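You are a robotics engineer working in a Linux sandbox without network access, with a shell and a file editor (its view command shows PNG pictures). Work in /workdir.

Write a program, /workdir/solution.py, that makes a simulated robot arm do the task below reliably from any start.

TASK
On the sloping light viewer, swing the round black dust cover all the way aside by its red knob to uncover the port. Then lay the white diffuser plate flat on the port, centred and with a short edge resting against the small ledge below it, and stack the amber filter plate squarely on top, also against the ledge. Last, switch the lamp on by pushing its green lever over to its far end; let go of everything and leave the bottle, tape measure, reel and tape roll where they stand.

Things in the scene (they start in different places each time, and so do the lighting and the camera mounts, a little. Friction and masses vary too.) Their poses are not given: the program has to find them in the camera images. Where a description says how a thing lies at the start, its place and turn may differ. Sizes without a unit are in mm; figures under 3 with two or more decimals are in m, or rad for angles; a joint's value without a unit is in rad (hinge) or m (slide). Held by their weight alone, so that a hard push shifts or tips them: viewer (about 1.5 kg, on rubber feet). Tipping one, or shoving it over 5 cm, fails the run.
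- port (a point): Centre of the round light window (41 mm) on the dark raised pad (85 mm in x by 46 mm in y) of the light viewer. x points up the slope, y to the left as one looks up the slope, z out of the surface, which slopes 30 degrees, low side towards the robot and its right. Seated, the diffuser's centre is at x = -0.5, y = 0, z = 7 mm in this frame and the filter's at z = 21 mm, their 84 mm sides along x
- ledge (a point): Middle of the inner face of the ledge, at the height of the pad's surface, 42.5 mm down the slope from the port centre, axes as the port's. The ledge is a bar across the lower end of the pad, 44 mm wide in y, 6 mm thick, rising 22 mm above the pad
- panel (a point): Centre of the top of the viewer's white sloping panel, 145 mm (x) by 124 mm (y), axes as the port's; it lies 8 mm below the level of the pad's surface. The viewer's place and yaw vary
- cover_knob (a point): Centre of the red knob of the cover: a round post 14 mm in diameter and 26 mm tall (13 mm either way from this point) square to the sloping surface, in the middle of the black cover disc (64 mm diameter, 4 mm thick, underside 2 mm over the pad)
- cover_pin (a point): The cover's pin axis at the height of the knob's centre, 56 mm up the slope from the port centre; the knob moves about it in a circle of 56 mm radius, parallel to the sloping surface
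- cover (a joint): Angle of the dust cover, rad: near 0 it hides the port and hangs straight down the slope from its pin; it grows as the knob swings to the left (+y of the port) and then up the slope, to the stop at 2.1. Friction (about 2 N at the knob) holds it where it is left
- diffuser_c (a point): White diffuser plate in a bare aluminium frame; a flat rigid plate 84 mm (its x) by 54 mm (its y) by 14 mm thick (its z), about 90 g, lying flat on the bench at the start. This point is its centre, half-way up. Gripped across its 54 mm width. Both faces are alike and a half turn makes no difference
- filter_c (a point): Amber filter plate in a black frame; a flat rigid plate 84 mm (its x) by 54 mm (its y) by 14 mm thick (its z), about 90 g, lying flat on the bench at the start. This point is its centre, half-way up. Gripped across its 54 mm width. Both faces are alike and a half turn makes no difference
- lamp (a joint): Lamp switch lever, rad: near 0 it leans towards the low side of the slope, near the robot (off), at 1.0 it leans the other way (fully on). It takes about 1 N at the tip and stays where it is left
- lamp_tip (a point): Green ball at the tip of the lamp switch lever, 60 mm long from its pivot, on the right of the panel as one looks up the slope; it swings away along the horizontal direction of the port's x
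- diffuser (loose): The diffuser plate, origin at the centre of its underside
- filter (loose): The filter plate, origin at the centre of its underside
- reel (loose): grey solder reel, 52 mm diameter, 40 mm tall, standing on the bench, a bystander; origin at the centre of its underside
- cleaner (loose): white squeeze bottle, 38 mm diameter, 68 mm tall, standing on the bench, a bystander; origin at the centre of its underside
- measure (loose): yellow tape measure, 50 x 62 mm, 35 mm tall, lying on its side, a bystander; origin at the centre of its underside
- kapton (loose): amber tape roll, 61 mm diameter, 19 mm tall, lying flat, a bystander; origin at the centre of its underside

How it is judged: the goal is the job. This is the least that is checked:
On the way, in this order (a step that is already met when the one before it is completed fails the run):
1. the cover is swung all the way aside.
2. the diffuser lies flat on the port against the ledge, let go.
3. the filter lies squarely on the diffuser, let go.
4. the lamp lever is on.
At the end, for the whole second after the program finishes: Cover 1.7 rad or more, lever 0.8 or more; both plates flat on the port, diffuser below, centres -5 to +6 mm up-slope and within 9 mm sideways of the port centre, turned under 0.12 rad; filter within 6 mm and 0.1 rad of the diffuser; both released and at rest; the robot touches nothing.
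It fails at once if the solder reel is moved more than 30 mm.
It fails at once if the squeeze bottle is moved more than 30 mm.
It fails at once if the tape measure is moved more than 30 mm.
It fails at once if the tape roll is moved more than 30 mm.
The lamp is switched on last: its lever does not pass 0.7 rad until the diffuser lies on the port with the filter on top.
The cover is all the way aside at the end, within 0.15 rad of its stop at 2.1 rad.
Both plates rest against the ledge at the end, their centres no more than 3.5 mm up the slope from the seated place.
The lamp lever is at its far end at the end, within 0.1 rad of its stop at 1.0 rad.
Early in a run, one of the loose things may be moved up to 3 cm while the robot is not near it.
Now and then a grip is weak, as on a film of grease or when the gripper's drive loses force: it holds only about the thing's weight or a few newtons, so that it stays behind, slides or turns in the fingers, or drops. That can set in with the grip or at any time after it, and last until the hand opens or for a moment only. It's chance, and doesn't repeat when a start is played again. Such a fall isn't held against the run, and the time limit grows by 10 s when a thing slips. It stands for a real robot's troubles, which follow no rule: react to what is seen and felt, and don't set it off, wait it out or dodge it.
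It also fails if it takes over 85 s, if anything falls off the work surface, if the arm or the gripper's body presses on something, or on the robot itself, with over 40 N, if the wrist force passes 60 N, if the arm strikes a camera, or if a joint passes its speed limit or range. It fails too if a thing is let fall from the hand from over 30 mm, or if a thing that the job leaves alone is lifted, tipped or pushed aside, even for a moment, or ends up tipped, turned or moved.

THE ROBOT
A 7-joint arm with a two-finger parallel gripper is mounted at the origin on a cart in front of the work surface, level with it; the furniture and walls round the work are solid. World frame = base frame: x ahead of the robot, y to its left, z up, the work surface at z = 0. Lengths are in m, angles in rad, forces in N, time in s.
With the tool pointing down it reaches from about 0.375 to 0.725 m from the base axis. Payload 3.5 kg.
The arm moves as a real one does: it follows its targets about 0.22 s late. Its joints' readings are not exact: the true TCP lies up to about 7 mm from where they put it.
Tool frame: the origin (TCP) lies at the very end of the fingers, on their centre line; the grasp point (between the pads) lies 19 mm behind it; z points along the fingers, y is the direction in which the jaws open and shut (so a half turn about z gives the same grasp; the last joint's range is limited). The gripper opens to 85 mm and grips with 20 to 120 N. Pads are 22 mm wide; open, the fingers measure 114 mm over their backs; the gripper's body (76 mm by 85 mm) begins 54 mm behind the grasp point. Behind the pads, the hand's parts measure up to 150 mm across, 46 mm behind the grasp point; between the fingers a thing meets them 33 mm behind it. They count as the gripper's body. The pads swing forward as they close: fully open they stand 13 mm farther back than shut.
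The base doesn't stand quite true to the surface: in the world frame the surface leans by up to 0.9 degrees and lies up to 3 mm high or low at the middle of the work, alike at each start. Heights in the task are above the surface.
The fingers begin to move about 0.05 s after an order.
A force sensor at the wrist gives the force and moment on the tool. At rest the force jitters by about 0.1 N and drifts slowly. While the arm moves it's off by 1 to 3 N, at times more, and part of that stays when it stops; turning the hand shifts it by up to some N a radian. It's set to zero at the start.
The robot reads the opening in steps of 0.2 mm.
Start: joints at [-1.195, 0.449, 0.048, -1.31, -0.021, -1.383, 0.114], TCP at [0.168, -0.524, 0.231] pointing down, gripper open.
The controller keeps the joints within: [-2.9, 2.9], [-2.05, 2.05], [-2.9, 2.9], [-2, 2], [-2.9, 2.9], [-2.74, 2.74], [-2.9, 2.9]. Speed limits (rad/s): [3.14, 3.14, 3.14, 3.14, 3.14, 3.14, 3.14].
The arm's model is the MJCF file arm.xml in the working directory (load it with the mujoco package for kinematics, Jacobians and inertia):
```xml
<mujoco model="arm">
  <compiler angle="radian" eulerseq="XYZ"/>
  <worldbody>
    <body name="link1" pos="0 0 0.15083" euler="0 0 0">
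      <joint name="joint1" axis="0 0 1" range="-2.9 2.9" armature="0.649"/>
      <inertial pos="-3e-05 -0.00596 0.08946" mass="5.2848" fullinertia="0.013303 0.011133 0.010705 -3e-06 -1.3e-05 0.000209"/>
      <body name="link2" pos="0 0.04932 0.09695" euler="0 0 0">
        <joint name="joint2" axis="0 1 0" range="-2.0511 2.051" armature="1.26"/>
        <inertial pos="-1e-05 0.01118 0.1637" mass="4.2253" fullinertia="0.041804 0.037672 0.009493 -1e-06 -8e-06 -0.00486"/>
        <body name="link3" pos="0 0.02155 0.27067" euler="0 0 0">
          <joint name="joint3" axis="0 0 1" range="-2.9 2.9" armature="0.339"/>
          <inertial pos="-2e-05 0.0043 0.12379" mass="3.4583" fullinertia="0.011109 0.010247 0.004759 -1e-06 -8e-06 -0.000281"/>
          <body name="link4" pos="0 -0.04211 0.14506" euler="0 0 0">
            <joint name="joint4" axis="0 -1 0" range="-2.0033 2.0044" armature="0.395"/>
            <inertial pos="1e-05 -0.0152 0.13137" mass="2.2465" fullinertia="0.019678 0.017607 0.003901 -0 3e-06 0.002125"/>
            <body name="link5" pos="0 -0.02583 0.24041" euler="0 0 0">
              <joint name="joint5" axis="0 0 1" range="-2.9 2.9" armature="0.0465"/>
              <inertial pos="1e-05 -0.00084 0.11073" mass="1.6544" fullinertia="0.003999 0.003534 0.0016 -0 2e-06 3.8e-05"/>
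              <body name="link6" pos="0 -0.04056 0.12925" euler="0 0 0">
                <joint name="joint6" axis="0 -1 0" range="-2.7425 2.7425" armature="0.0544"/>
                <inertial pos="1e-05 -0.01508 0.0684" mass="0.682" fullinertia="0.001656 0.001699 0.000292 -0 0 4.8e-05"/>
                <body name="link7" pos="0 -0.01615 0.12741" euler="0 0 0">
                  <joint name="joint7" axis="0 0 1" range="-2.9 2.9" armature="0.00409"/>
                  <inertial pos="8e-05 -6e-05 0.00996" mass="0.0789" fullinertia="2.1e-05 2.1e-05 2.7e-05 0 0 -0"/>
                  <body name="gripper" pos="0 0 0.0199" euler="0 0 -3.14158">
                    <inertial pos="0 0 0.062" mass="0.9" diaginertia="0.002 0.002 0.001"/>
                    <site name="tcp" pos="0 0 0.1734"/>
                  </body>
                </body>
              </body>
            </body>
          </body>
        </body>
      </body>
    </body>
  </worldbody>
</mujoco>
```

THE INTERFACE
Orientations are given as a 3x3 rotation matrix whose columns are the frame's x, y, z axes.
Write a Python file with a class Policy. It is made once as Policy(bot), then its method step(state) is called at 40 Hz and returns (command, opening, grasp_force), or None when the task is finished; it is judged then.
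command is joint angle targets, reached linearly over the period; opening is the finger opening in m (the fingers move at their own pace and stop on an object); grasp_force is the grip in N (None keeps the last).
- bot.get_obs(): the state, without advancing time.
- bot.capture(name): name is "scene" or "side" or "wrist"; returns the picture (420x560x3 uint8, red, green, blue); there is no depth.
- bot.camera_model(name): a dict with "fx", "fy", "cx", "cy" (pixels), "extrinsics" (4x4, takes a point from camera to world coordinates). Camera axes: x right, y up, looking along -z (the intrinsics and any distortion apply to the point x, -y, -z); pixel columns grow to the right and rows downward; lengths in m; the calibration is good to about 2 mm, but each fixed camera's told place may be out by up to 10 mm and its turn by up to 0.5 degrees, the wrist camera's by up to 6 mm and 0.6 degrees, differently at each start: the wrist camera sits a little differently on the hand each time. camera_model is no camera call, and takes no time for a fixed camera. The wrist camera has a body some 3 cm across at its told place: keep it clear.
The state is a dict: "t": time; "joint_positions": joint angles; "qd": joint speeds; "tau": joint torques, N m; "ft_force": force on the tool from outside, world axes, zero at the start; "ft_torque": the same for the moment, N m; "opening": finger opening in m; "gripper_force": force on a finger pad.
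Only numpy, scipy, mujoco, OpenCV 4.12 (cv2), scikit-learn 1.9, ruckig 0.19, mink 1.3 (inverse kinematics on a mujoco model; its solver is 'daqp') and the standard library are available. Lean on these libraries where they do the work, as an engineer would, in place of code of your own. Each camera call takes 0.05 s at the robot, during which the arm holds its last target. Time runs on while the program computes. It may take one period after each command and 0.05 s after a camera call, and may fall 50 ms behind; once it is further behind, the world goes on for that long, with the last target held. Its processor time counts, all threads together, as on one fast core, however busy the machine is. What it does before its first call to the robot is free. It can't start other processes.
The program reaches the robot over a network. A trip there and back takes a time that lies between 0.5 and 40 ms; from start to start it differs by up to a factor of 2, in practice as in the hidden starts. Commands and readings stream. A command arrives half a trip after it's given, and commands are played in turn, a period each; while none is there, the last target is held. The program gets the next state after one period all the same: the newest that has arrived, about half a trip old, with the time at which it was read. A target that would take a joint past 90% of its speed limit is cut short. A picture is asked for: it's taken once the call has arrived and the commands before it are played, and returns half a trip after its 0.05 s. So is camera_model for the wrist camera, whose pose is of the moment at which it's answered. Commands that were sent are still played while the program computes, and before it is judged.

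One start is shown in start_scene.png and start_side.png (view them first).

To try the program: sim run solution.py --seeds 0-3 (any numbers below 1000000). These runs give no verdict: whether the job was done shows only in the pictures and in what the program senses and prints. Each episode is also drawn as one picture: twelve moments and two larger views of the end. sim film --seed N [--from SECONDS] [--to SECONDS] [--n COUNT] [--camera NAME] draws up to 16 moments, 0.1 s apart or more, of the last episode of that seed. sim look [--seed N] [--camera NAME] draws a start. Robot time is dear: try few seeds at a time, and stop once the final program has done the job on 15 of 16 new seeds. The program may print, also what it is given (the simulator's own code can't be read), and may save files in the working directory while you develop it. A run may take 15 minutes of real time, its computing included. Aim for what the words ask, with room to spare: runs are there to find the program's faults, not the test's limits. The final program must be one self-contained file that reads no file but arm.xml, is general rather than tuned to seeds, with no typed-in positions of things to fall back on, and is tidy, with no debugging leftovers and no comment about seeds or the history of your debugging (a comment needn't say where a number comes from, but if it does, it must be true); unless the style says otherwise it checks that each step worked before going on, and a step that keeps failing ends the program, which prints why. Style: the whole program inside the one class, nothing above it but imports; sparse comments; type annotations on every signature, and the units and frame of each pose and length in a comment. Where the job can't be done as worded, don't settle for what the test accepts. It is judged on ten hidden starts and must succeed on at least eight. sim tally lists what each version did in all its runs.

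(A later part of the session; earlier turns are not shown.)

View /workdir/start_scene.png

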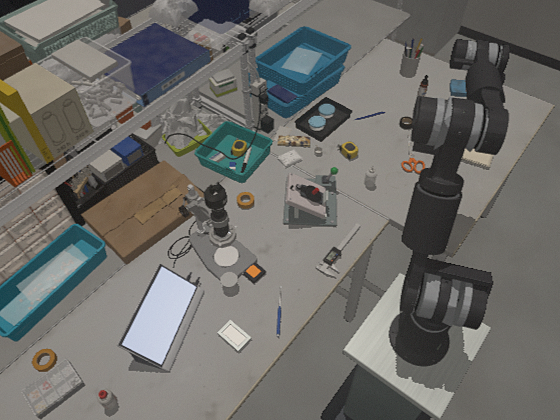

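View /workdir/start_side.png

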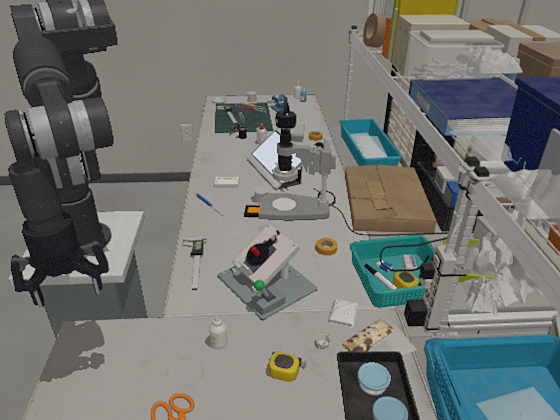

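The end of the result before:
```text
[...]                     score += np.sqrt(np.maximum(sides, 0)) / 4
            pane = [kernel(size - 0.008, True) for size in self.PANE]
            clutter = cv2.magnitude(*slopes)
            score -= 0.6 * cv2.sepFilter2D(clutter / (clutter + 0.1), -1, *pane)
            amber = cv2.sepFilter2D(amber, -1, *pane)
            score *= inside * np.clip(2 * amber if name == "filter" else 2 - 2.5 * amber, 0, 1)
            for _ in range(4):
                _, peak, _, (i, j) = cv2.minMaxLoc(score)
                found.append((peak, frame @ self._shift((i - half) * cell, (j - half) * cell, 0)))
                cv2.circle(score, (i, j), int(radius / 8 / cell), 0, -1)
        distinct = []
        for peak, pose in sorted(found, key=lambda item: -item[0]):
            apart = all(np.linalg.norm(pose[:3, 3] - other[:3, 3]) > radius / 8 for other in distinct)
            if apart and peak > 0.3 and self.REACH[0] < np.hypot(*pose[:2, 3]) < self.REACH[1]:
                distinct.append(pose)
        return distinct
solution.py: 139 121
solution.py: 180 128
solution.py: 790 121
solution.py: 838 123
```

```bash
cd /workdir; python - <<'E'
import sys;sys.path[:0]=['dev']
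from ed import Ed
e=Ed()
e.between("    def _open_cover(","    def _switch_on(",'''    def _open_cover(self) -> Steps:
        for attempt in range(self.TRIES + 1):
            shot = yield from self._look()
            angle = self._cover_angle(shot)
            port, support = (None, 0.0) if angle is None else self._fit_port(shot, self.port, angle)
            if support > 0.6:
                self.port = port
                angle = self._cover_angle(shot) or angle
                if angle > self.COVER_STOP - 0.07:
                    self._say(f"cover aside at {angle:.2f} rad")
                    return
                if attempt < self.TRIES:
                    yield from self._swing(self._knob, angle, self.COVER_STOP, self.COVER_ARM, self.KNOB_RADIUS, 0.0)
            self.opening = self.JAWS_WIDE
            yield from self._travel(self._port_view(attempt))
        raise self.Failure("the cover is not seen at its stop")

''')
e.rep('''        view = self._shift(0, 0, 0.06) @ self._ball(self.LEVER_STOP / 2) @ self._shift(-0.01, 0, 0) @ self.FLIP
        self.opening = 0.060
        for attempt in range(self.TRIES + 1):
''','''        view = self._ball(self.LEVER_STOP / 2) @ self._shift(-0.01, 0, 0.06) @ self.FLIP  # tool pose, world, m
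        for attempt in range(self.TRIES + 1):
            self.opening = self.JAWS_WIDE
''')
e.rep("                self.opening = 0.060\n","")
e.rep('''0.15)
        self.opening = self.JAWS_WIDE

    def _install''','''0.15)

    def _install''')
e.rep('''            if (yield from self._follow(knots, (near - start) * arm / 0.05, 0.35, jammed)) or (yield from self._settle(jammed)):
''','''            duration = (near - start) * arm / 0.05
            if (yield from self._follow(knots, duration, 0.35, jammed)) or (yield from self._settle(jammed)):
''')
e.rep("near = max(start, stop - 0.002 / arm)","near = max(start, stop - 0.002 / arm)  # the last 2 mm go by feel")
e.rep("def _fit_plate(self, shot: Shot, name: str, guess: np.ndarray, depth: float, reach: int) ->","def _fit_plate(self, shot: Shot, name: str, guess: np.ndarray, depth: float,\n                   reach: int) ->")
e.rep('''            light, amber, free = cv2.split(cv2.warpPerspective(
                layers, self._homography(shot, frame) @ grid, inside.shape, flags=cv2.INTER_LINEAR | cv2.WARP_INVERSE_MAP))
''','''            light, amber, free = cv2.split(cv2.warpPerspective(
                layers, np.linalg.inv(self._homography(shot, frame) @ grid), inside.shape))
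''')
e.rep('''        for camera in ("scene", "side"):
            found = self._search(self._shoot(camera), name, self._shift(0.45, 0, self.PLATE[2]), 0.48, 0.003)
''','''        bench = self._shift(0.45, 0, self.PLATE[2])  # amid the reach, at the height of a plate's top, world, m
        for camera in ("scene", "side"):
            found = self._search(self._shoot(camera), name, bench, 0.48, 0.003)
''')
e.rep('''            offsets = self._blobs(shot, "red", self._knob(0.07))
''','''            ajar = 0.07  # the cover's angle until it is measured, rad
            offsets = self._blobs(shot, "red", self._knob(ajar))
''').__class__
e.rep("self._turn(z=yaw), 0.07) for yaw","self._turn(z=yaw), ajar) for yaw")
e.rep('''        """Makes''','') if 0 else 0
e.rep("    def _shoot(self, name: str) -> Shot:\n","    def _shoot(self, name: str) -> Shot:\n        \"\"\"Takes a picture; for the wrist camera the arm must be at rest.\"\"\"\n")
e.rep("            shot.free[:top + 88, left + 7:right - 6] = 1\n","            shot.free[:top + 88, left + 7:right - 6] = 1  # between the fingers, down to the palm, pixels\n")
e.rep("    def _cover_angle(self, shot: Shot) -> float | None:\n","    def _cover_angle(self, shot: Shot) -> float | None:\n        \"\"\"Angle (rad) of the cover; None if the knob is not seen on its circle.\"\"\"\n")
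e.rep("    def _lever_angle(self, shot: Shot) -> float | None:\n","    def _lever_angle(self, shot: Shot) -> float | None:\n        \"\"\"Angle (rad) of the lever; None if the ball is not seen on its way.\"\"\"\n")
e.rep("        goal = self._over_seat(seat, held, 0.005, 0.029 + self.PLATE[2] - seat[2, 3])\n","        goal = self._over_seat(seat, held, 0.005, 0.029 + self.PLATE[2] - seat[2, 3])  # tool pose, world, m\n")
e.rep("lifted[:3, 3])\n        if np.hypot","lifted[:3, 3])  # port frame turned level, m\n        if np.hypot")
e.rep("        underside = seat[2, 3] - self.PLATE[2]\n","        underside = seat[2, 3] - self.PLATE[2]  # port frame, m\n")
e.rep("        touch = np.linalg.inv(self.port @ seat) @ self._here() @ held\n        ledge","        touch = np.linalg.inv(self.port @ seat) @ self._here() @ held  # plate pose, seat frame, m\n        ledge")
e.save()
E
awk 'length>120{print FILENAME": "FNR" "length}' solution.py; python dev/mock.py 3; sim run dev/rec.py --seeds 59,14 2>&1 | grep -v probe
```

```text
0 48.1 v 2.1 a 5.1 at 9.925 j 7 scope 0.045 cover 0.008  48.1 s: lamp on, lever at 1.00 rad
1 47.6 v 2.1 a 7.9 at 32.35 j 2 scope 0.029 cover 0.008  47.6 s: lamp on, lever at 1.00 rad
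2 47.7 v 2.1 a 5.3 at 32.725 j 1 scope 0.072 cover 0.008  47.7 s: lamp on, lever at 1.00 rad
seed 59: ran (61.46 s, 3.01 s of it while the program computed)
  peaks (forces smoothed over 0.04 s; joint_speed as a share of its limit): {'wrist_N': 16.26, 'joint_speed': 0.68}
  printed:
     12.8 s: cover aside at 2.09 rad
       hold t=20.5 (array([  0.95,   0.01, -14.51]), 0.0) sup 0.95 F 43.9 0.0528
       hold t=24.1 (array([  0.87,  -0.04, -14.57]), 0.0) sup 0.98 F 43.9 0.0528
     30.8 s: diffuser seated at [-0.1  1.  14. ] mm, turned 0.000 rad
       hold t=40.2 (array([  0.65,   0.02, -13.41]), 0.0) sup 0.99 F 43.6 0.0528
       hold t=43.2 (array([  0.84,  -0.02, -13.6 ]), 0.0) sup 0.95 F 43.6 0.0528
     49.7 s: filter seated at [-0.4  1.8 28.1] mm, turned 0.000 rad
     60.0 s: lamp on, lever at 1.00 rad
       data/r_2236876.pkl mount [-1.75  0.15  1.02] port [ 554.16 -191.02   78.72] 0.82 supports [1.0, 0, 0.8, 1.0, 0.9, 0, 0.99, 0.95, 0.95, 0.98, 0.89, 0, 0.75, 0.74, 0.99, 0.95, 1.0, 0, 0]
seed 14: ran (77.02 s, 3.62 s of it while the program computed)
  peaks (forces smoothed over 0.04 s; joint_speed as a share of its limit): {'wrist_N': 13.88, 'joint_speed': 0.66}
  printed:
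     12.4 s: cover aside at 2.08 rad
       hold t=21.6 (array([  0.6 ,   0.07, -15.52]), 0.0) sup 0.93 F 44.5 0.0528
       hold t=25.1 (array([  0.54,  -0.  , -15.97]), 0.0) sup 0.98 F 44.4 0.0528
     31.8 s: diffuser seated at [-0.5  0.5 14.2] mm, turned -0.006 rad
     40.1 s: the filter slipped out of the fingers
     47.2 s: the filter slipped out of the fingers
       hold t=54.8 (array([ -0.02,  -0.09, -13.17]), 0.0) sup 0.99 F 43.5 0.0528
       hold t=58.3 (array([ -0.16,  -0.06, -13.05]), 0.0) sup 0.98 F 43.5 0.0528
     65.3 s: filter seated at [-0.7  1.1 28.2] mm, turned 0.000 rad
     75.5 s: lamp on, lever at 1.01 rad
       data/r_2237557.pkl mount [ 3.05 -2.76  3.17] port [ 499.91 -225.19   77.45] 0.8 supports [1.0, 0, 0.69, 0.95, 1.0, 0, 0.83, 0.8, 0.93, 0.98, 0.91, 0, 1.0, 1.0, 1.0, 1.0, 0.98, 1.0, 0.99, 0.98, 0.95, 0, 0]
seed 14 drawn, picture: /workdir/pics/film_18_14.png
seed 59 drawn, picture: /workdir/pics/film_18_59.png
2 run
```

```bash
cd /workdir; python dev/show.py data/r_2236876.pkl 2 3 12 13 16; cp /tmp/m.png /tmp/m1.png;python dev/show.py data/r_2237557.pkl 2 3 6 7 14; python -c "
import cv2,numpy as np;cv2.imwrite('/tmp/m.png',np.vstack([cv2.imread('/tmp/m1.png'),cv2.imread('/tmp/m.png')]))"
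python - <<'E'
import sys;sys.path[:0]=['/workdir/dev']
from off import *
for fn in sorted(glob.glob('data/r_*'))[1:]:
    d=pickle.load(open(fn,'rb'));F=[f for f in d['fits'] if f['i']==2];G=[f for f in d['fits'] if f['i']==3][0]['T']
    E=np.linalg.inv(G)@F[0]['guess'];print(fn,xyz(E)[:4],[round(f['sup'],2) for f in F])
E
```

View /tmp/m.png

```text
2 [ 553.847 -190.28    80.34     0.826   -0.523    0.024] 0.8
3 [ 554.266 -190.564   78.52     0.828   -0.523    0.023] 1.0
12 [513.031  89.26   15.305  -0.116   0.     -0.   ] 0.75
13 [511.424  90.805  16.52   -0.111  -0.     -0.   ] 0.74
16 [ 543.542 -200.897  102.904    0.823   -0.523    0.025] 1.0
2 [ 501.147 -225.967   75.42     0.841   -0.524   -0.009] 0.69
3 [ 500.326 -225.211   78.17     0.805   -0.524    0.009] 0.95
6 [504.32  134.47   11.872   0.124   0.075  -0.003] 0.83
7 [503.529 136.063  13.391   0.132  -0.008  -0.017] 0.8
14 [435.326 260.753  16.303  -0.441  -0.      0.   ] 1.0
data/r_2214784.pkl [-2.412  3.839 -3.137  0.009] [0.98, 0.95, 0.96]
data/r_2214863.pkl [ 1.838 -1.842  8.343 -0.035] [0.98, 0.98, 0.96]
data/r_2215166.pkl [-3.493  6.815 -6.686  0.023] [0.9, 0.91, 0.9]
data/r_2220054.pkl [-0.948 -1.379 -0.498  0.001] [0.99, 0.99, 0.99]
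data/r_2220078.pkl [ 1.182  2.609  2.539 -0.008] [0.94, 0.98, 0.99]
data/r_2220133.pkl [-5.142  5.26  -8.399  0.024] [0.55, 0.63, 0.53]
data/r_2220293.pkl [-0.045 -3.336  0.051  0.01 ] [0.97, 0.99, 0.98]
data/r_2223735.pkl [-3.454  1.6   -2.907  0.007] [0.99, 0.99, 0.56]
data/r_2231873.pkl [-2.259 -3.816 -2.851 -0.028] [0.96, 0.62, 0.91]
data/r_2234732.pkl [-2.208 -3.834 -2.631 -0.029] [0.97, 0.56, 0.91]
data/r_2236876.pkl [4.222 5.127 9.045 0.041] [0.72, 0.8, 0.28]
data/r_2237557.pkl [-4.312 -4.585 -6.744  0.016] [0.69, 0.63, 0.69]
```

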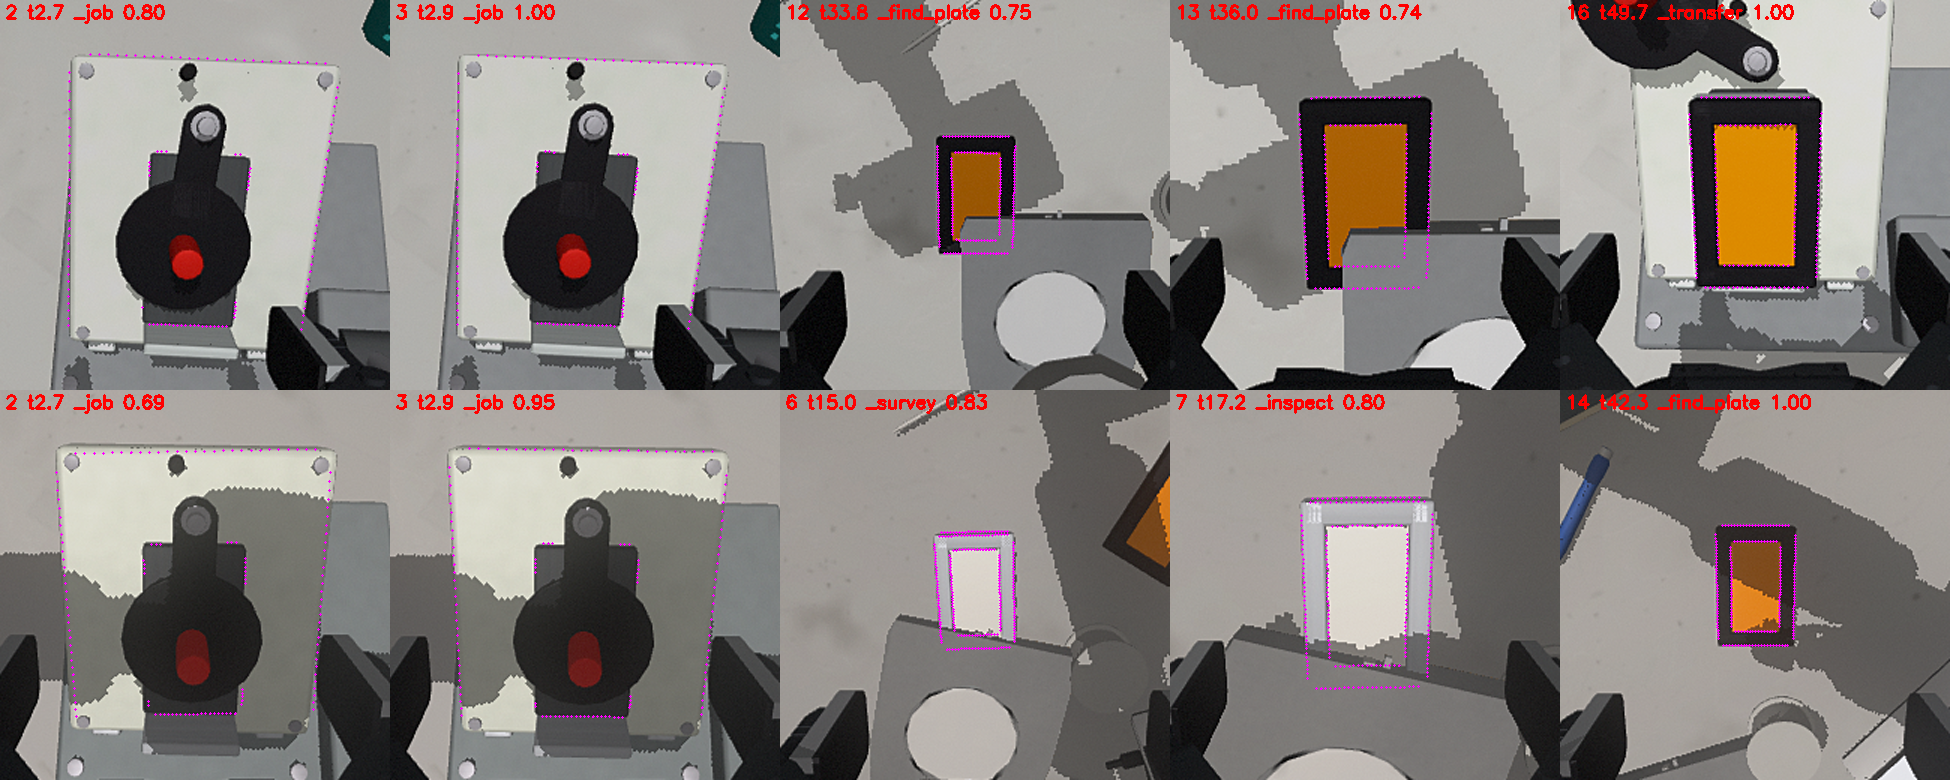

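```bash
cd /workdir; python - <<'E'
import sys;sys.path[:0]=['dev']
from ed import Ed
e=Ed()
e.between("            ajar = 0.07","            if calibrated and support",'''            port, support = self._refine_port(shot)
''')
e.rep('''    def _fit_port(''','''    def _refine_port(self, shot: Shot) -> tuple[np.ndarray, float]:
        """World pose (m) of the port, and its support, from a close picture and the rough pose."""
        ajar = 0.07  # the cover's angle until it is measured, rad
        offsets = self._blobs(shot, "red", self._shift(*self._knob(ajar)[:3, 3]))
        centred = self._shift(*min(offsets, key=np.linalg.norm, default=(0, 0)), 0) @ self.port
        fits = [self._fit_port(shot, centred @ self._turn(z=yaw), ajar) for yaw in (0.0, -0.06, 0.06)]
        return self._fit_port(shot, max(fits, key=lambda fit: fit[1])[0], ajar)

    def _fit_port(''')
e.rep("if support > 0.5][:2]","if support > 0.45][:2]");e.rep("if support < 0.55:","if support < 0.5:")
e.save()
E
python - <<'E'
import sys;sys.path[:0]=['/workdir/dev']
from off import *
P=Off();r=np.random.default_rng(0)
for fn in sorted(glob.glob('data/r_*')):
    d=pickle.load(open(fn,'rb'));G=[f for f in d['fits'] if f['i']==3][0]['T'];o=[]
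    g=P._guess_port(P.Shot(*d['shots'][1]['shot']))
    for k in range(5):
        P.port=g if k==0 else P._shift(*r.uniform(-1,1,3)*[.01,.01,.004])@g@P._turn(y=.5236)@P._turn(z=r.uniform(-.06,.06))@P._turn(y=-.5236)
        T,s=P._refine_port(P.Shot(*d['shots'][2]['shot']));o.append((round(s,2),round(float(np.linalg.norm((T-G)[:3,3]))*1e3,1)))
    print(fn,o)
E
python dev/mock.py 2; sim run solution.py --seeds 100-103
```

```text
data/r_2212025.pkl [(0.99, 0.3), (0.99, 0.3), (0.97, 0.6), (0.99, 0.3), (1.0, 0.2)]
data/r_2214784.pkl [(0.98, 0.1), (0.99, 0.2), (0.97, 0.2), (0.87, 0.7), (0.99, 0.3)]
data/r_2214863.pkl [(0.99, 0.1), (0.99, 0.2), (0.99, 0.2), (0.98, 0.2), (0.97, 0.2)]
data/r_2215166.pkl [(0.93, 0.1), (0.97, 0.3), (0.97, 0.4), (0.97, 0.5), (0.91, 0.2)]
data/r_2220054.pkl [(0.99, 0.5), (0.95, 0.6), (0.96, 0.6), (0.99, 0.5), (0.99, 0.5)]
data/r_2220078.pkl [(0.94, 0.5), (0.96, 0.8), (0.9, 0.5), (0.95, 0.6), (0.93, 0.6)]
data/r_2220133.pkl [(0.92, 0.1), (0.83, 1.7), (0.8, 1.8), (0.81, 0.8), (0.95, 0.6)]
data/r_2220293.pkl [(1.0, 0.1), (1.0, 0.1), (1.0, 0.6), (0.98, 0.1), (1.0, 0.4)]
data/r_2223735.pkl [(0.96, 0.2), (0.99, 0.2), (0.98, 0.2), (0.99, 0.2), (0.99, 0.4)]
data/r_2231873.pkl [(0.9, 0.6), (0.95, 1.0), (0.97, 0.2), (0.97, 1.0), (0.96, 0.5)]
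data/r_2234732.pkl [(0.92, 0.7), (0.88, 1.2), (0.91, 1.1), (0.87, 1.2), (0.94, 1.1)]
data/r_2236876.pkl [(0.98, 0.4), (0.87, 0.4), (0.92, 0.3), (0.82, 0.8), (0.98, 0.4)]
data/r_2237557.pkl [(0.94, 0.3), (0.9, 0.3), (0.81, 2.1), (0.95, 0.4), (0.95, 0.5)]
0 48.1 v 2.1 a 5.1 at 9.925 j 7 scope 0.045 cover 0.008  48.1 s: lamp on, lever at 1.00 rad
1 47.6 v 2.1 a 7.9 at 32.35 j 2 scope 0.029 cover 0.008  47.6 s: lamp on, lever at 1.00 rad
seed 100: ran (63.13 s, 2.16 s of it while the program computed)
  peaks (forces smoothed over 0.04 s; joint_speed as a share of its limit): {'wrist_N': 14.55, 'joint_speed': 0.67}
  printed:
     13.1 s: cover aside at 2.08 rad
     33.1 s: diffuser seated at [-0.9  0.5 14.2] mm, turned 0.001 rad
     51.6 s: filter seated at [-1.   0.7 28.1] mm, turned 0.002 rad
     61.8 s: lamp on, lever at 1.00 rad
seed 101: ran (60.86 s, 2.17 s of it while the program computed)
  peaks (forces smoothed over 0.04 s; joint_speed as a share of its limit): {'wrist_N': 16.66, 'joint_speed': 0.66}
  printed:
     12.5 s: cover aside at 2.09 rad
     31.2 s: diffuser seated at [-0.1  0.2 13.7] mm, turned -0.005 rad
     48.8 s: filter seated at [-0.4  0.6 28.2] mm, turned 0.001 rad
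     59.5 s: lamp on, lever at 1.01 rad
seed 102: ran (61.56 s, 2.8 s of it while the program computed)
  peaks (forces smoothed over 0.04 s; joint_speed as a share of its limit): {'wrist_N': 13.41, 'joint_speed': 0.67}
  printed:
     12.4 s: cover aside at 2.08 rad
     31.9 s: diffuser seated at [-0.8  0.2 14.2] mm, turned -0.001 rad
     49.8 s: filter seated at [-1.1 -0.  28.1] mm, turned -0.003 rad
     60.2 s: lamp on, lever at 0.99 rad
seed 103: ran (61.74 s, 1.85 s of it while the program computed)
  peaks (forces smoothed over 0.04 s; joint_speed as a share of its limit): {'wrist_N': 15.73, 'joint_speed': 0.67}
  printed:
     13.1 s: cover aside at 2.10 rad
     30.8 s: diffuser seated at [-0.4  0.  13.7] mm, turned -0.002 rad
     49.7 s: filter seated at [-0.5  0.5 28.2] mm, turned -0.001 rad
     60.4 s: lamp on, lever at 1.01 rad
seed 100 drawn, picture: /workdir/pics/film_22_100.png
seed 101 drawn, picture: /workdir/pics/film_22_101.png
seed 102 drawn, picture: /workdir/pics/film_22_102.png
seed 103 drawn, picture: /workdir/pics/film_22_103.png
4 run
```

```bash
cd /workdir; cat > dev/ends.py <<'E'
import sys,glob,cv2,numpy as np
ims=[]
for s in sys.argv[1:]:
    f=sorted(glob.glob(f'pics/film_*_{s}.png'),key=lambda f:int(f.split('_')[1]))[-1];im=cv2.imread(f)[675:]
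    t=np.hstack([im[:,60:540],cv2.resize(im[190:415,780:1020],None,fx=2,fy=2,interpolation=cv2.INTER_CUBIC)]);cv2.putText(t,s,(10,40),0,1,(0,0,255),2);ims.append(t)
cv2.imwrite('/tmp/e.png',np.vstack([np.hstack(ims[i:i+2]) for i in range(0,len(ims),2)]))
E
md5sum solution.py; sim run solution.py --seeds 104-107; python dev/ends.py $(seq 100 107)
```

View /tmp/e.png

```text
1d86aec4862cebaa079fb9ff3d2bd427  solution.py
seed 104: ran (60.36 s, 2.44 s of it while the program computed)
  peaks (forces smoothed over 0.04 s; joint_speed as a share of its limit): {'wrist_N': 16.65, 'joint_speed': 0.66}
  printed:
     12.1 s: cover aside at 2.07 rad
     30.2 s: diffuser seated at [-1.   0.4 14. ] mm, turned 0.004 rad
     48.9 s: filter seated at [-1.1  0.7 28.1] mm, turned 0.004 rad
     59.0 s: lamp on, lever at 0.99 rad
seed 105: ran (62.18 s, 2.62 s of it while the program computed)
  peaks (forces smoothed over 0.04 s; joint_speed as a share of its limit): {'wrist_N': 17.27, 'joint_speed': 0.67}
  printed:
     13.0 s: cover aside at 2.08 rad
     31.3 s: diffuser seated at [-0.4  0.4 14. ] mm, turned 0.002 rad
     50.8 s: filter seated at [-0.8  0.5 28.1] mm, turned -0.003 rad
     60.8 s: lamp on, lever at 1.00 rad
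seed 106: ran (61.35 s, 2.34 s of it while the program computed)
  peaks (forces smoothed over 0.04 s; joint_speed as a share of its limit): {'wrist_N': 13.24, 'joint_speed': 0.7}
  printed:
     12.7 s: cover aside at 2.09 rad
     30.5 s: diffuser seated at [-0.5  0.9 14.2] mm, turned 0.000 rad
     49.2 s: filter seated at [-0.9  1.6 28.3] mm, turned -0.001 rad
     60.0 s: lamp on, lever at 1.01 rad
seed 107: ran (63.15 s, 2.13 s of it while the program computed)
  peaks (forces smoothed over 0.04 s; joint_speed as a share of its limit): {'wrist_N': 17.51, 'joint_speed': 0.68}
  printed:
     12.4 s: cover aside at 2.07 rad
     33.1 s: diffuser seated at [-1.2  0.2 13.9] mm, turned -0.002 rad
     51.1 s: filter seated at [-1.4  0.8 28.2] mm, turned 0.004 rad
     61.8 s: lamp on, lever at 0.99 rad
seed 104 drawn, picture: /workdir/pics/film_26_104.png
seed 105 drawn, picture: /workdir/pics/film_26_105.png
seed 106 drawn, picture: /workdir/pics/film_26_106.png
seed 107 drawn, picture: /workdir/pics/film_26_107.png
4 run
```

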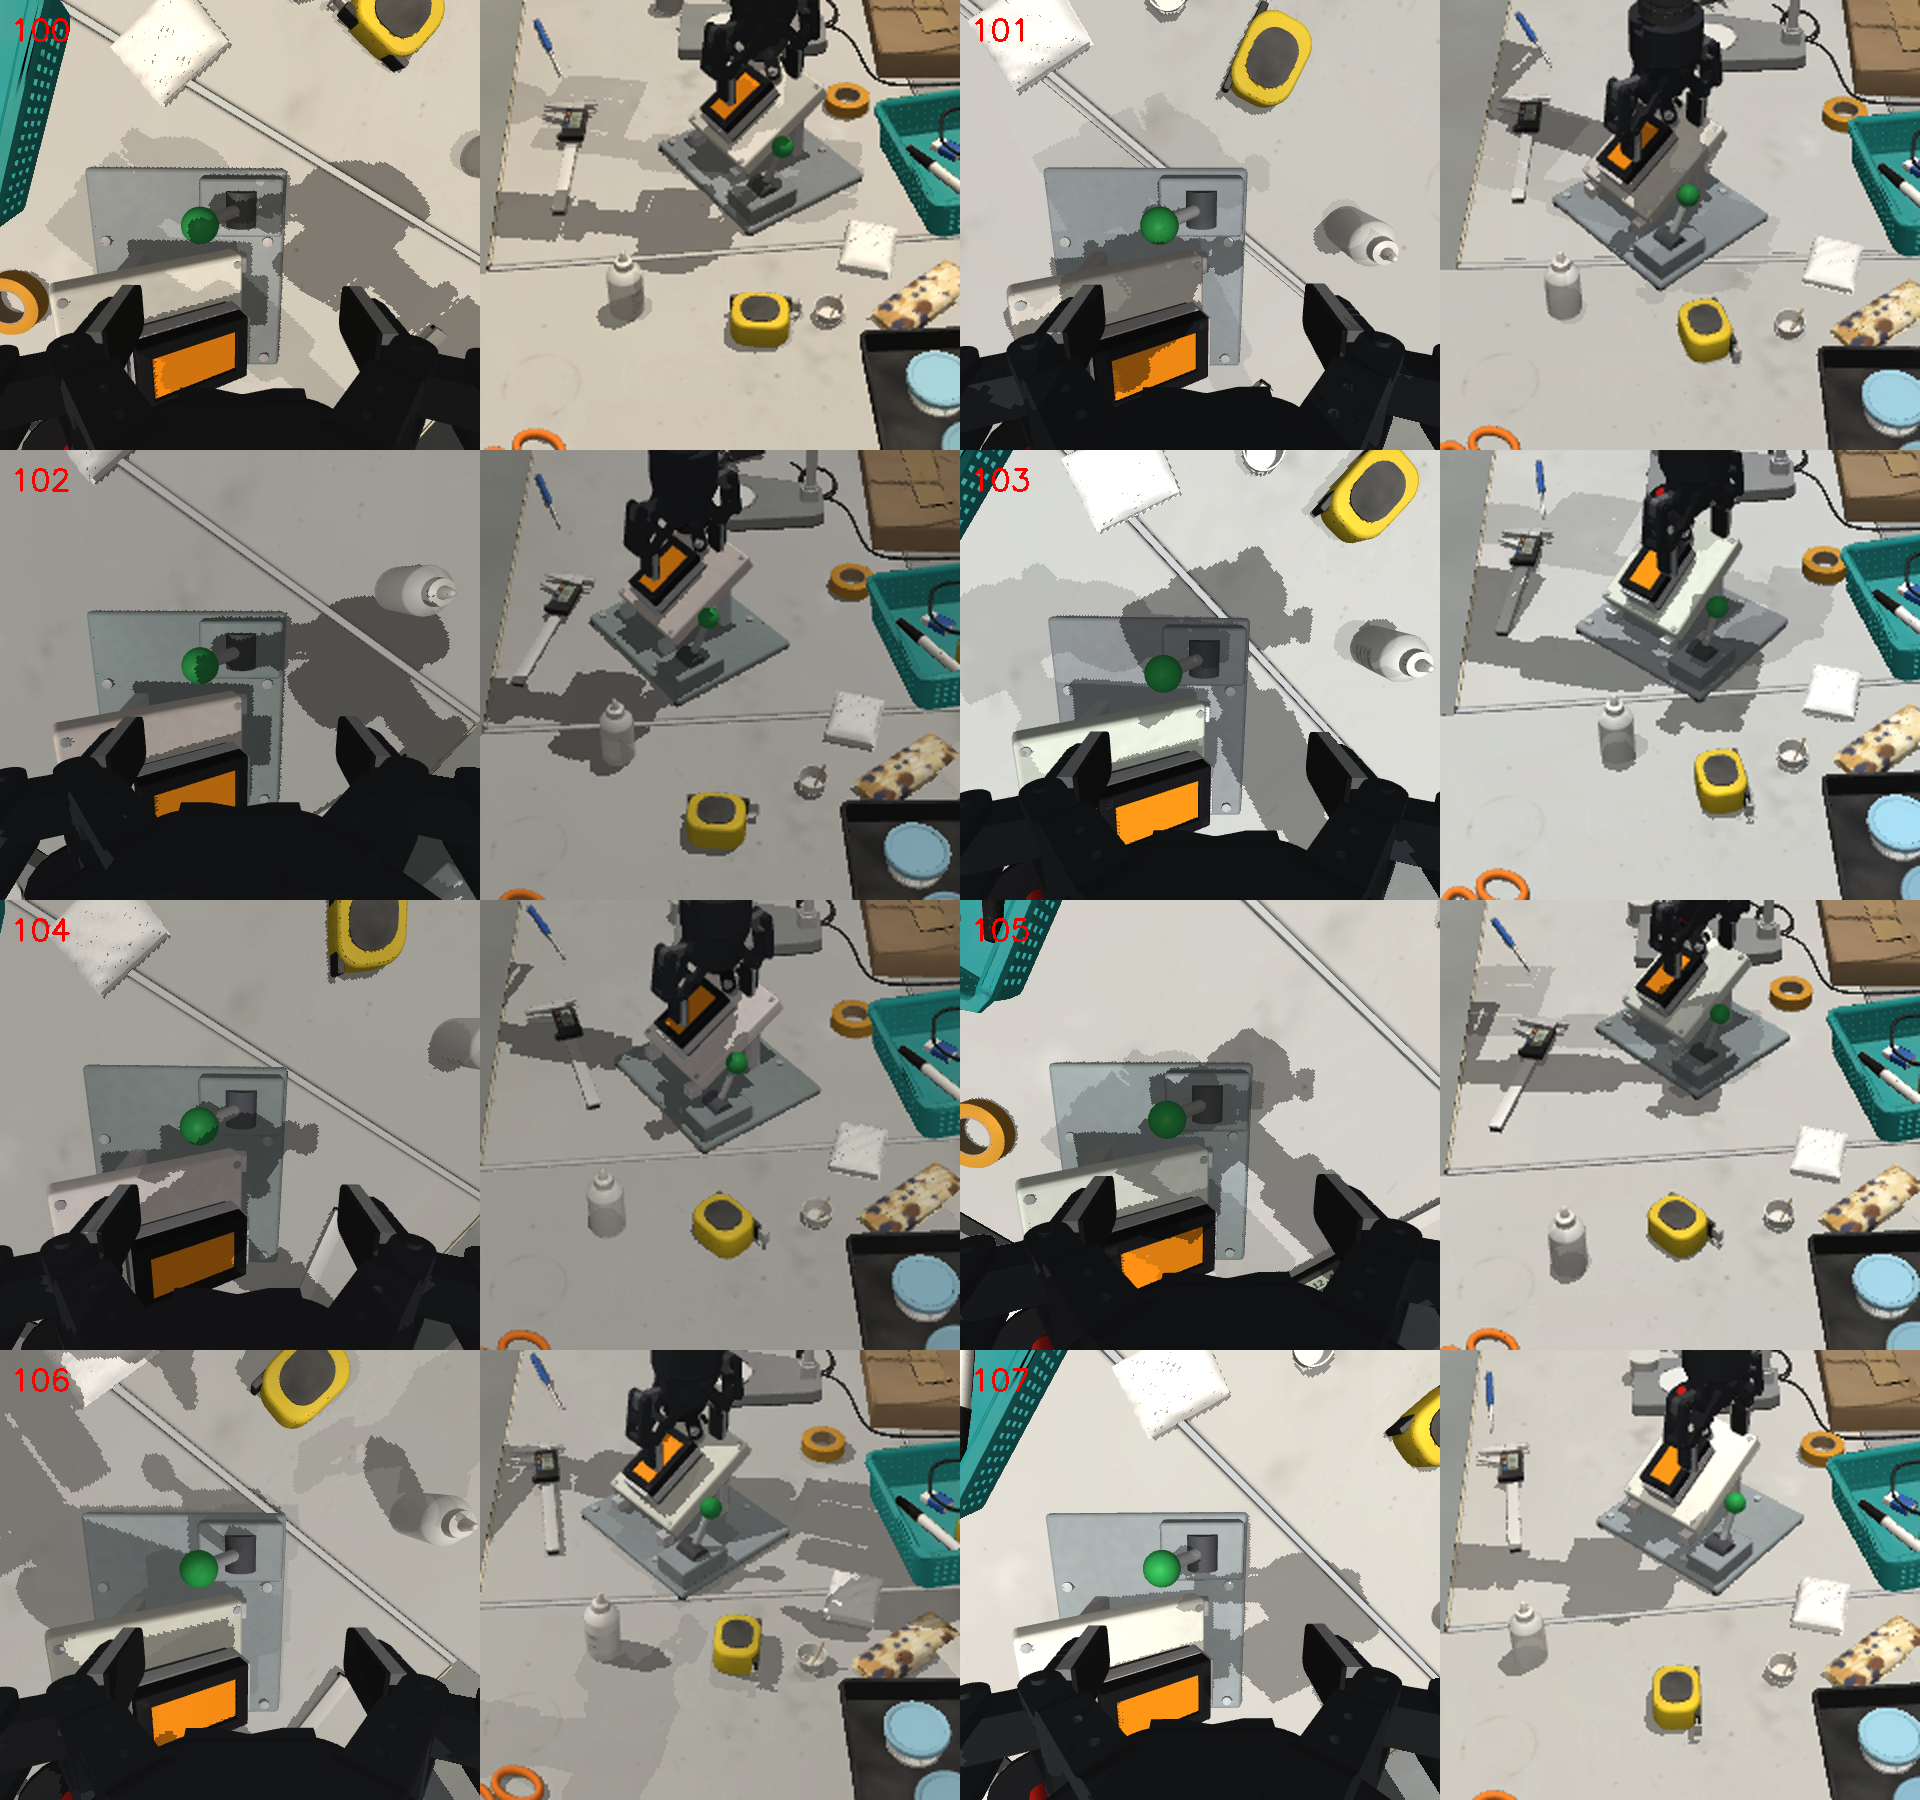

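```bash
cd /workdir; sim run solution.py --seeds 108-111 | grep -v drawn; sim run solution.py --seeds 112-115 | grep -v drawn; python dev/ends.py $(seq 108 115); md5sum solution.py; sim tally
```

View /tmp/e.png

```text
seed 108: ran (69.91 s, 2.98 s of it while the program computed)
  peaks (forces smoothed over 0.04 s; joint_speed as a share of its limit): {'wrist_N': 17.31, 'joint_speed': 0.68}
  printed:
     12.4 s: cover aside at 2.08 rad
     20.5 s: the diffuser slipped out of the fingers
     38.6 s: diffuser seated at [-0.9  0.6 13.8] mm, turned 0.002 rad
     58.4 s: filter seated at [-1.1  1.1 28.2] mm, turned 0.000 rad
     68.5 s: lamp on, lever at 1.00 rad
seed 109: ran (60.78 s, 2.43 s of it while the program computed)
  peaks (forces smoothed over 0.04 s; joint_speed as a share of its limit): {'wrist_N': 13.54, 'joint_speed': 0.66}
  printed:
     12.8 s: cover aside at 2.08 rad
     30.4 s: diffuser seated at [-0.6 -0.2 13.8] mm, turned -0.002 rad
     49.1 s: filter seated at [-0.9 -0.2 28. ] mm, turned 0.000 rad
     59.4 s: lamp on, lever at 0.99 rad
seed 110: ran (12.32 s, 0.2 s of it while the program computed)
  peaks (forces smoothed over 0.04 s; joint_speed as a share of its limit): {'wrist_N': 15.11, 'joint_speed': 0.33}
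  printed:
     11.0 s: giving up: the cover is not seen at its stop
seed 111: ran (76.17 s, 3.24 s of it while the program computed)
  peaks (forces smoothed over 0.04 s; joint_speed as a share of its limit): {'wrist_N': 13.11, 'joint_speed': 0.67}
  printed:
     12.3 s: cover aside at 2.07 rad
     38.8 s: diffuser seated at [-0.8  0.6 13.9] mm, turned -0.003 rad
     46.9 s: the filter slipped out of the fingers
     64.7 s: filter seated at [-0.9  1.3 28.2] mm, turned 0.001 rad
     74.8 s: lamp on, lever at 0.99 rad
4 run
seed 112: ran (58.75 s, 1.62 s of it while the program computed)
  peaks (forces smoothed over 0.04 s; joint_speed as a share of its limit): {'wrist_N': 13.22, 'joint_speed': 0.67}
  printed:
     12.8 s: cover aside at 2.08 rad
     30.4 s: diffuser seated at [-0.8  0.9 14. ] mm, turned -0.001 rad
     47.9 s: filter seated at [-1.1  1.3 28.1] mm, turned -0.000 rad
     57.4 s: lamp on, lever at 0.97 rad
seed 113: ran (74.98 s, 2.35 s of it while the program computed)
  peaks (forces smoothed over 0.04 s; joint_speed as a share of its limit): {'wrist_N': 16.74, 'joint_speed': 0.66}
  printed:
     12.0 s: cover aside at 2.07 rad
     20.0 s: the diffuser slipped out of the fingers
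     38.0 s: diffuser seated at [-0.7 -0.  14. ] mm, turned 0.002 rad
     45.4 s: the filter slipped out of the fingers
     63.1 s: filter seated at [-1.   0.2 28. ] mm, turned 0.002 rad
     73.6 s: lamp on, lever at 0.97 rad
seed 114: ran (20.05 s, 0.22 s of it while the program computed)
  peaks (forces smoothed over 0.04 s; joint_speed as a share of its limit): {'wrist_N': 5.69, 'joint_speed': 0.66}
  printed:
     18.7 s: giving up: the cover is not seen at its stop
seed 115: ran (9.2 s, 0.23 s of it while the program computed)
  peaks (forces smoothed over 0.04 s; joint_speed as a share of its limit): {'wrist_N': 2.1, 'joint_speed': 0.42}
  printed:
      7.9 s: giving up: the cover is not seen at its stop
4 run
1d86aec4862cebaa079fb9ff3d2bd427  solution.py
version 1, dev/probe0.py: 2 runs, on seeds 0-1; peak wrist force 0 N, highest fall 0 mm, largest shift of a thing to be left alone 0 mm
version 2, dev/survey.py: 1 runs, on seeds 0; peak wrist force 14 N, highest fall 0 mm, largest shift of a thing to be left alone 0 mm
version 3, dev/rec.py: 8 runs, on seeds 0-7; peak wrist force 37 N, highest fall 20 mm, largest shift of a thing to be left alone 0 mm
version 4, dev/drop.py: 5 runs, on seeds 8-9; peak wrist force 34 N, highest fall 55 mm, largest shift of a thing to be left alone 31 mm
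version 5, dev/rec.py: 2 runs, on seeds 14,59; peak wrist force 16 N, highest fall 0 mm, largest shift of a thing to be left alone 0 mm
version 6, solution.py as it stands: 16 runs, on seeds 100-115; peak wrist force 18 N, highest fall 0 mm, largest shift of a thing to be left alone 0 mm
```

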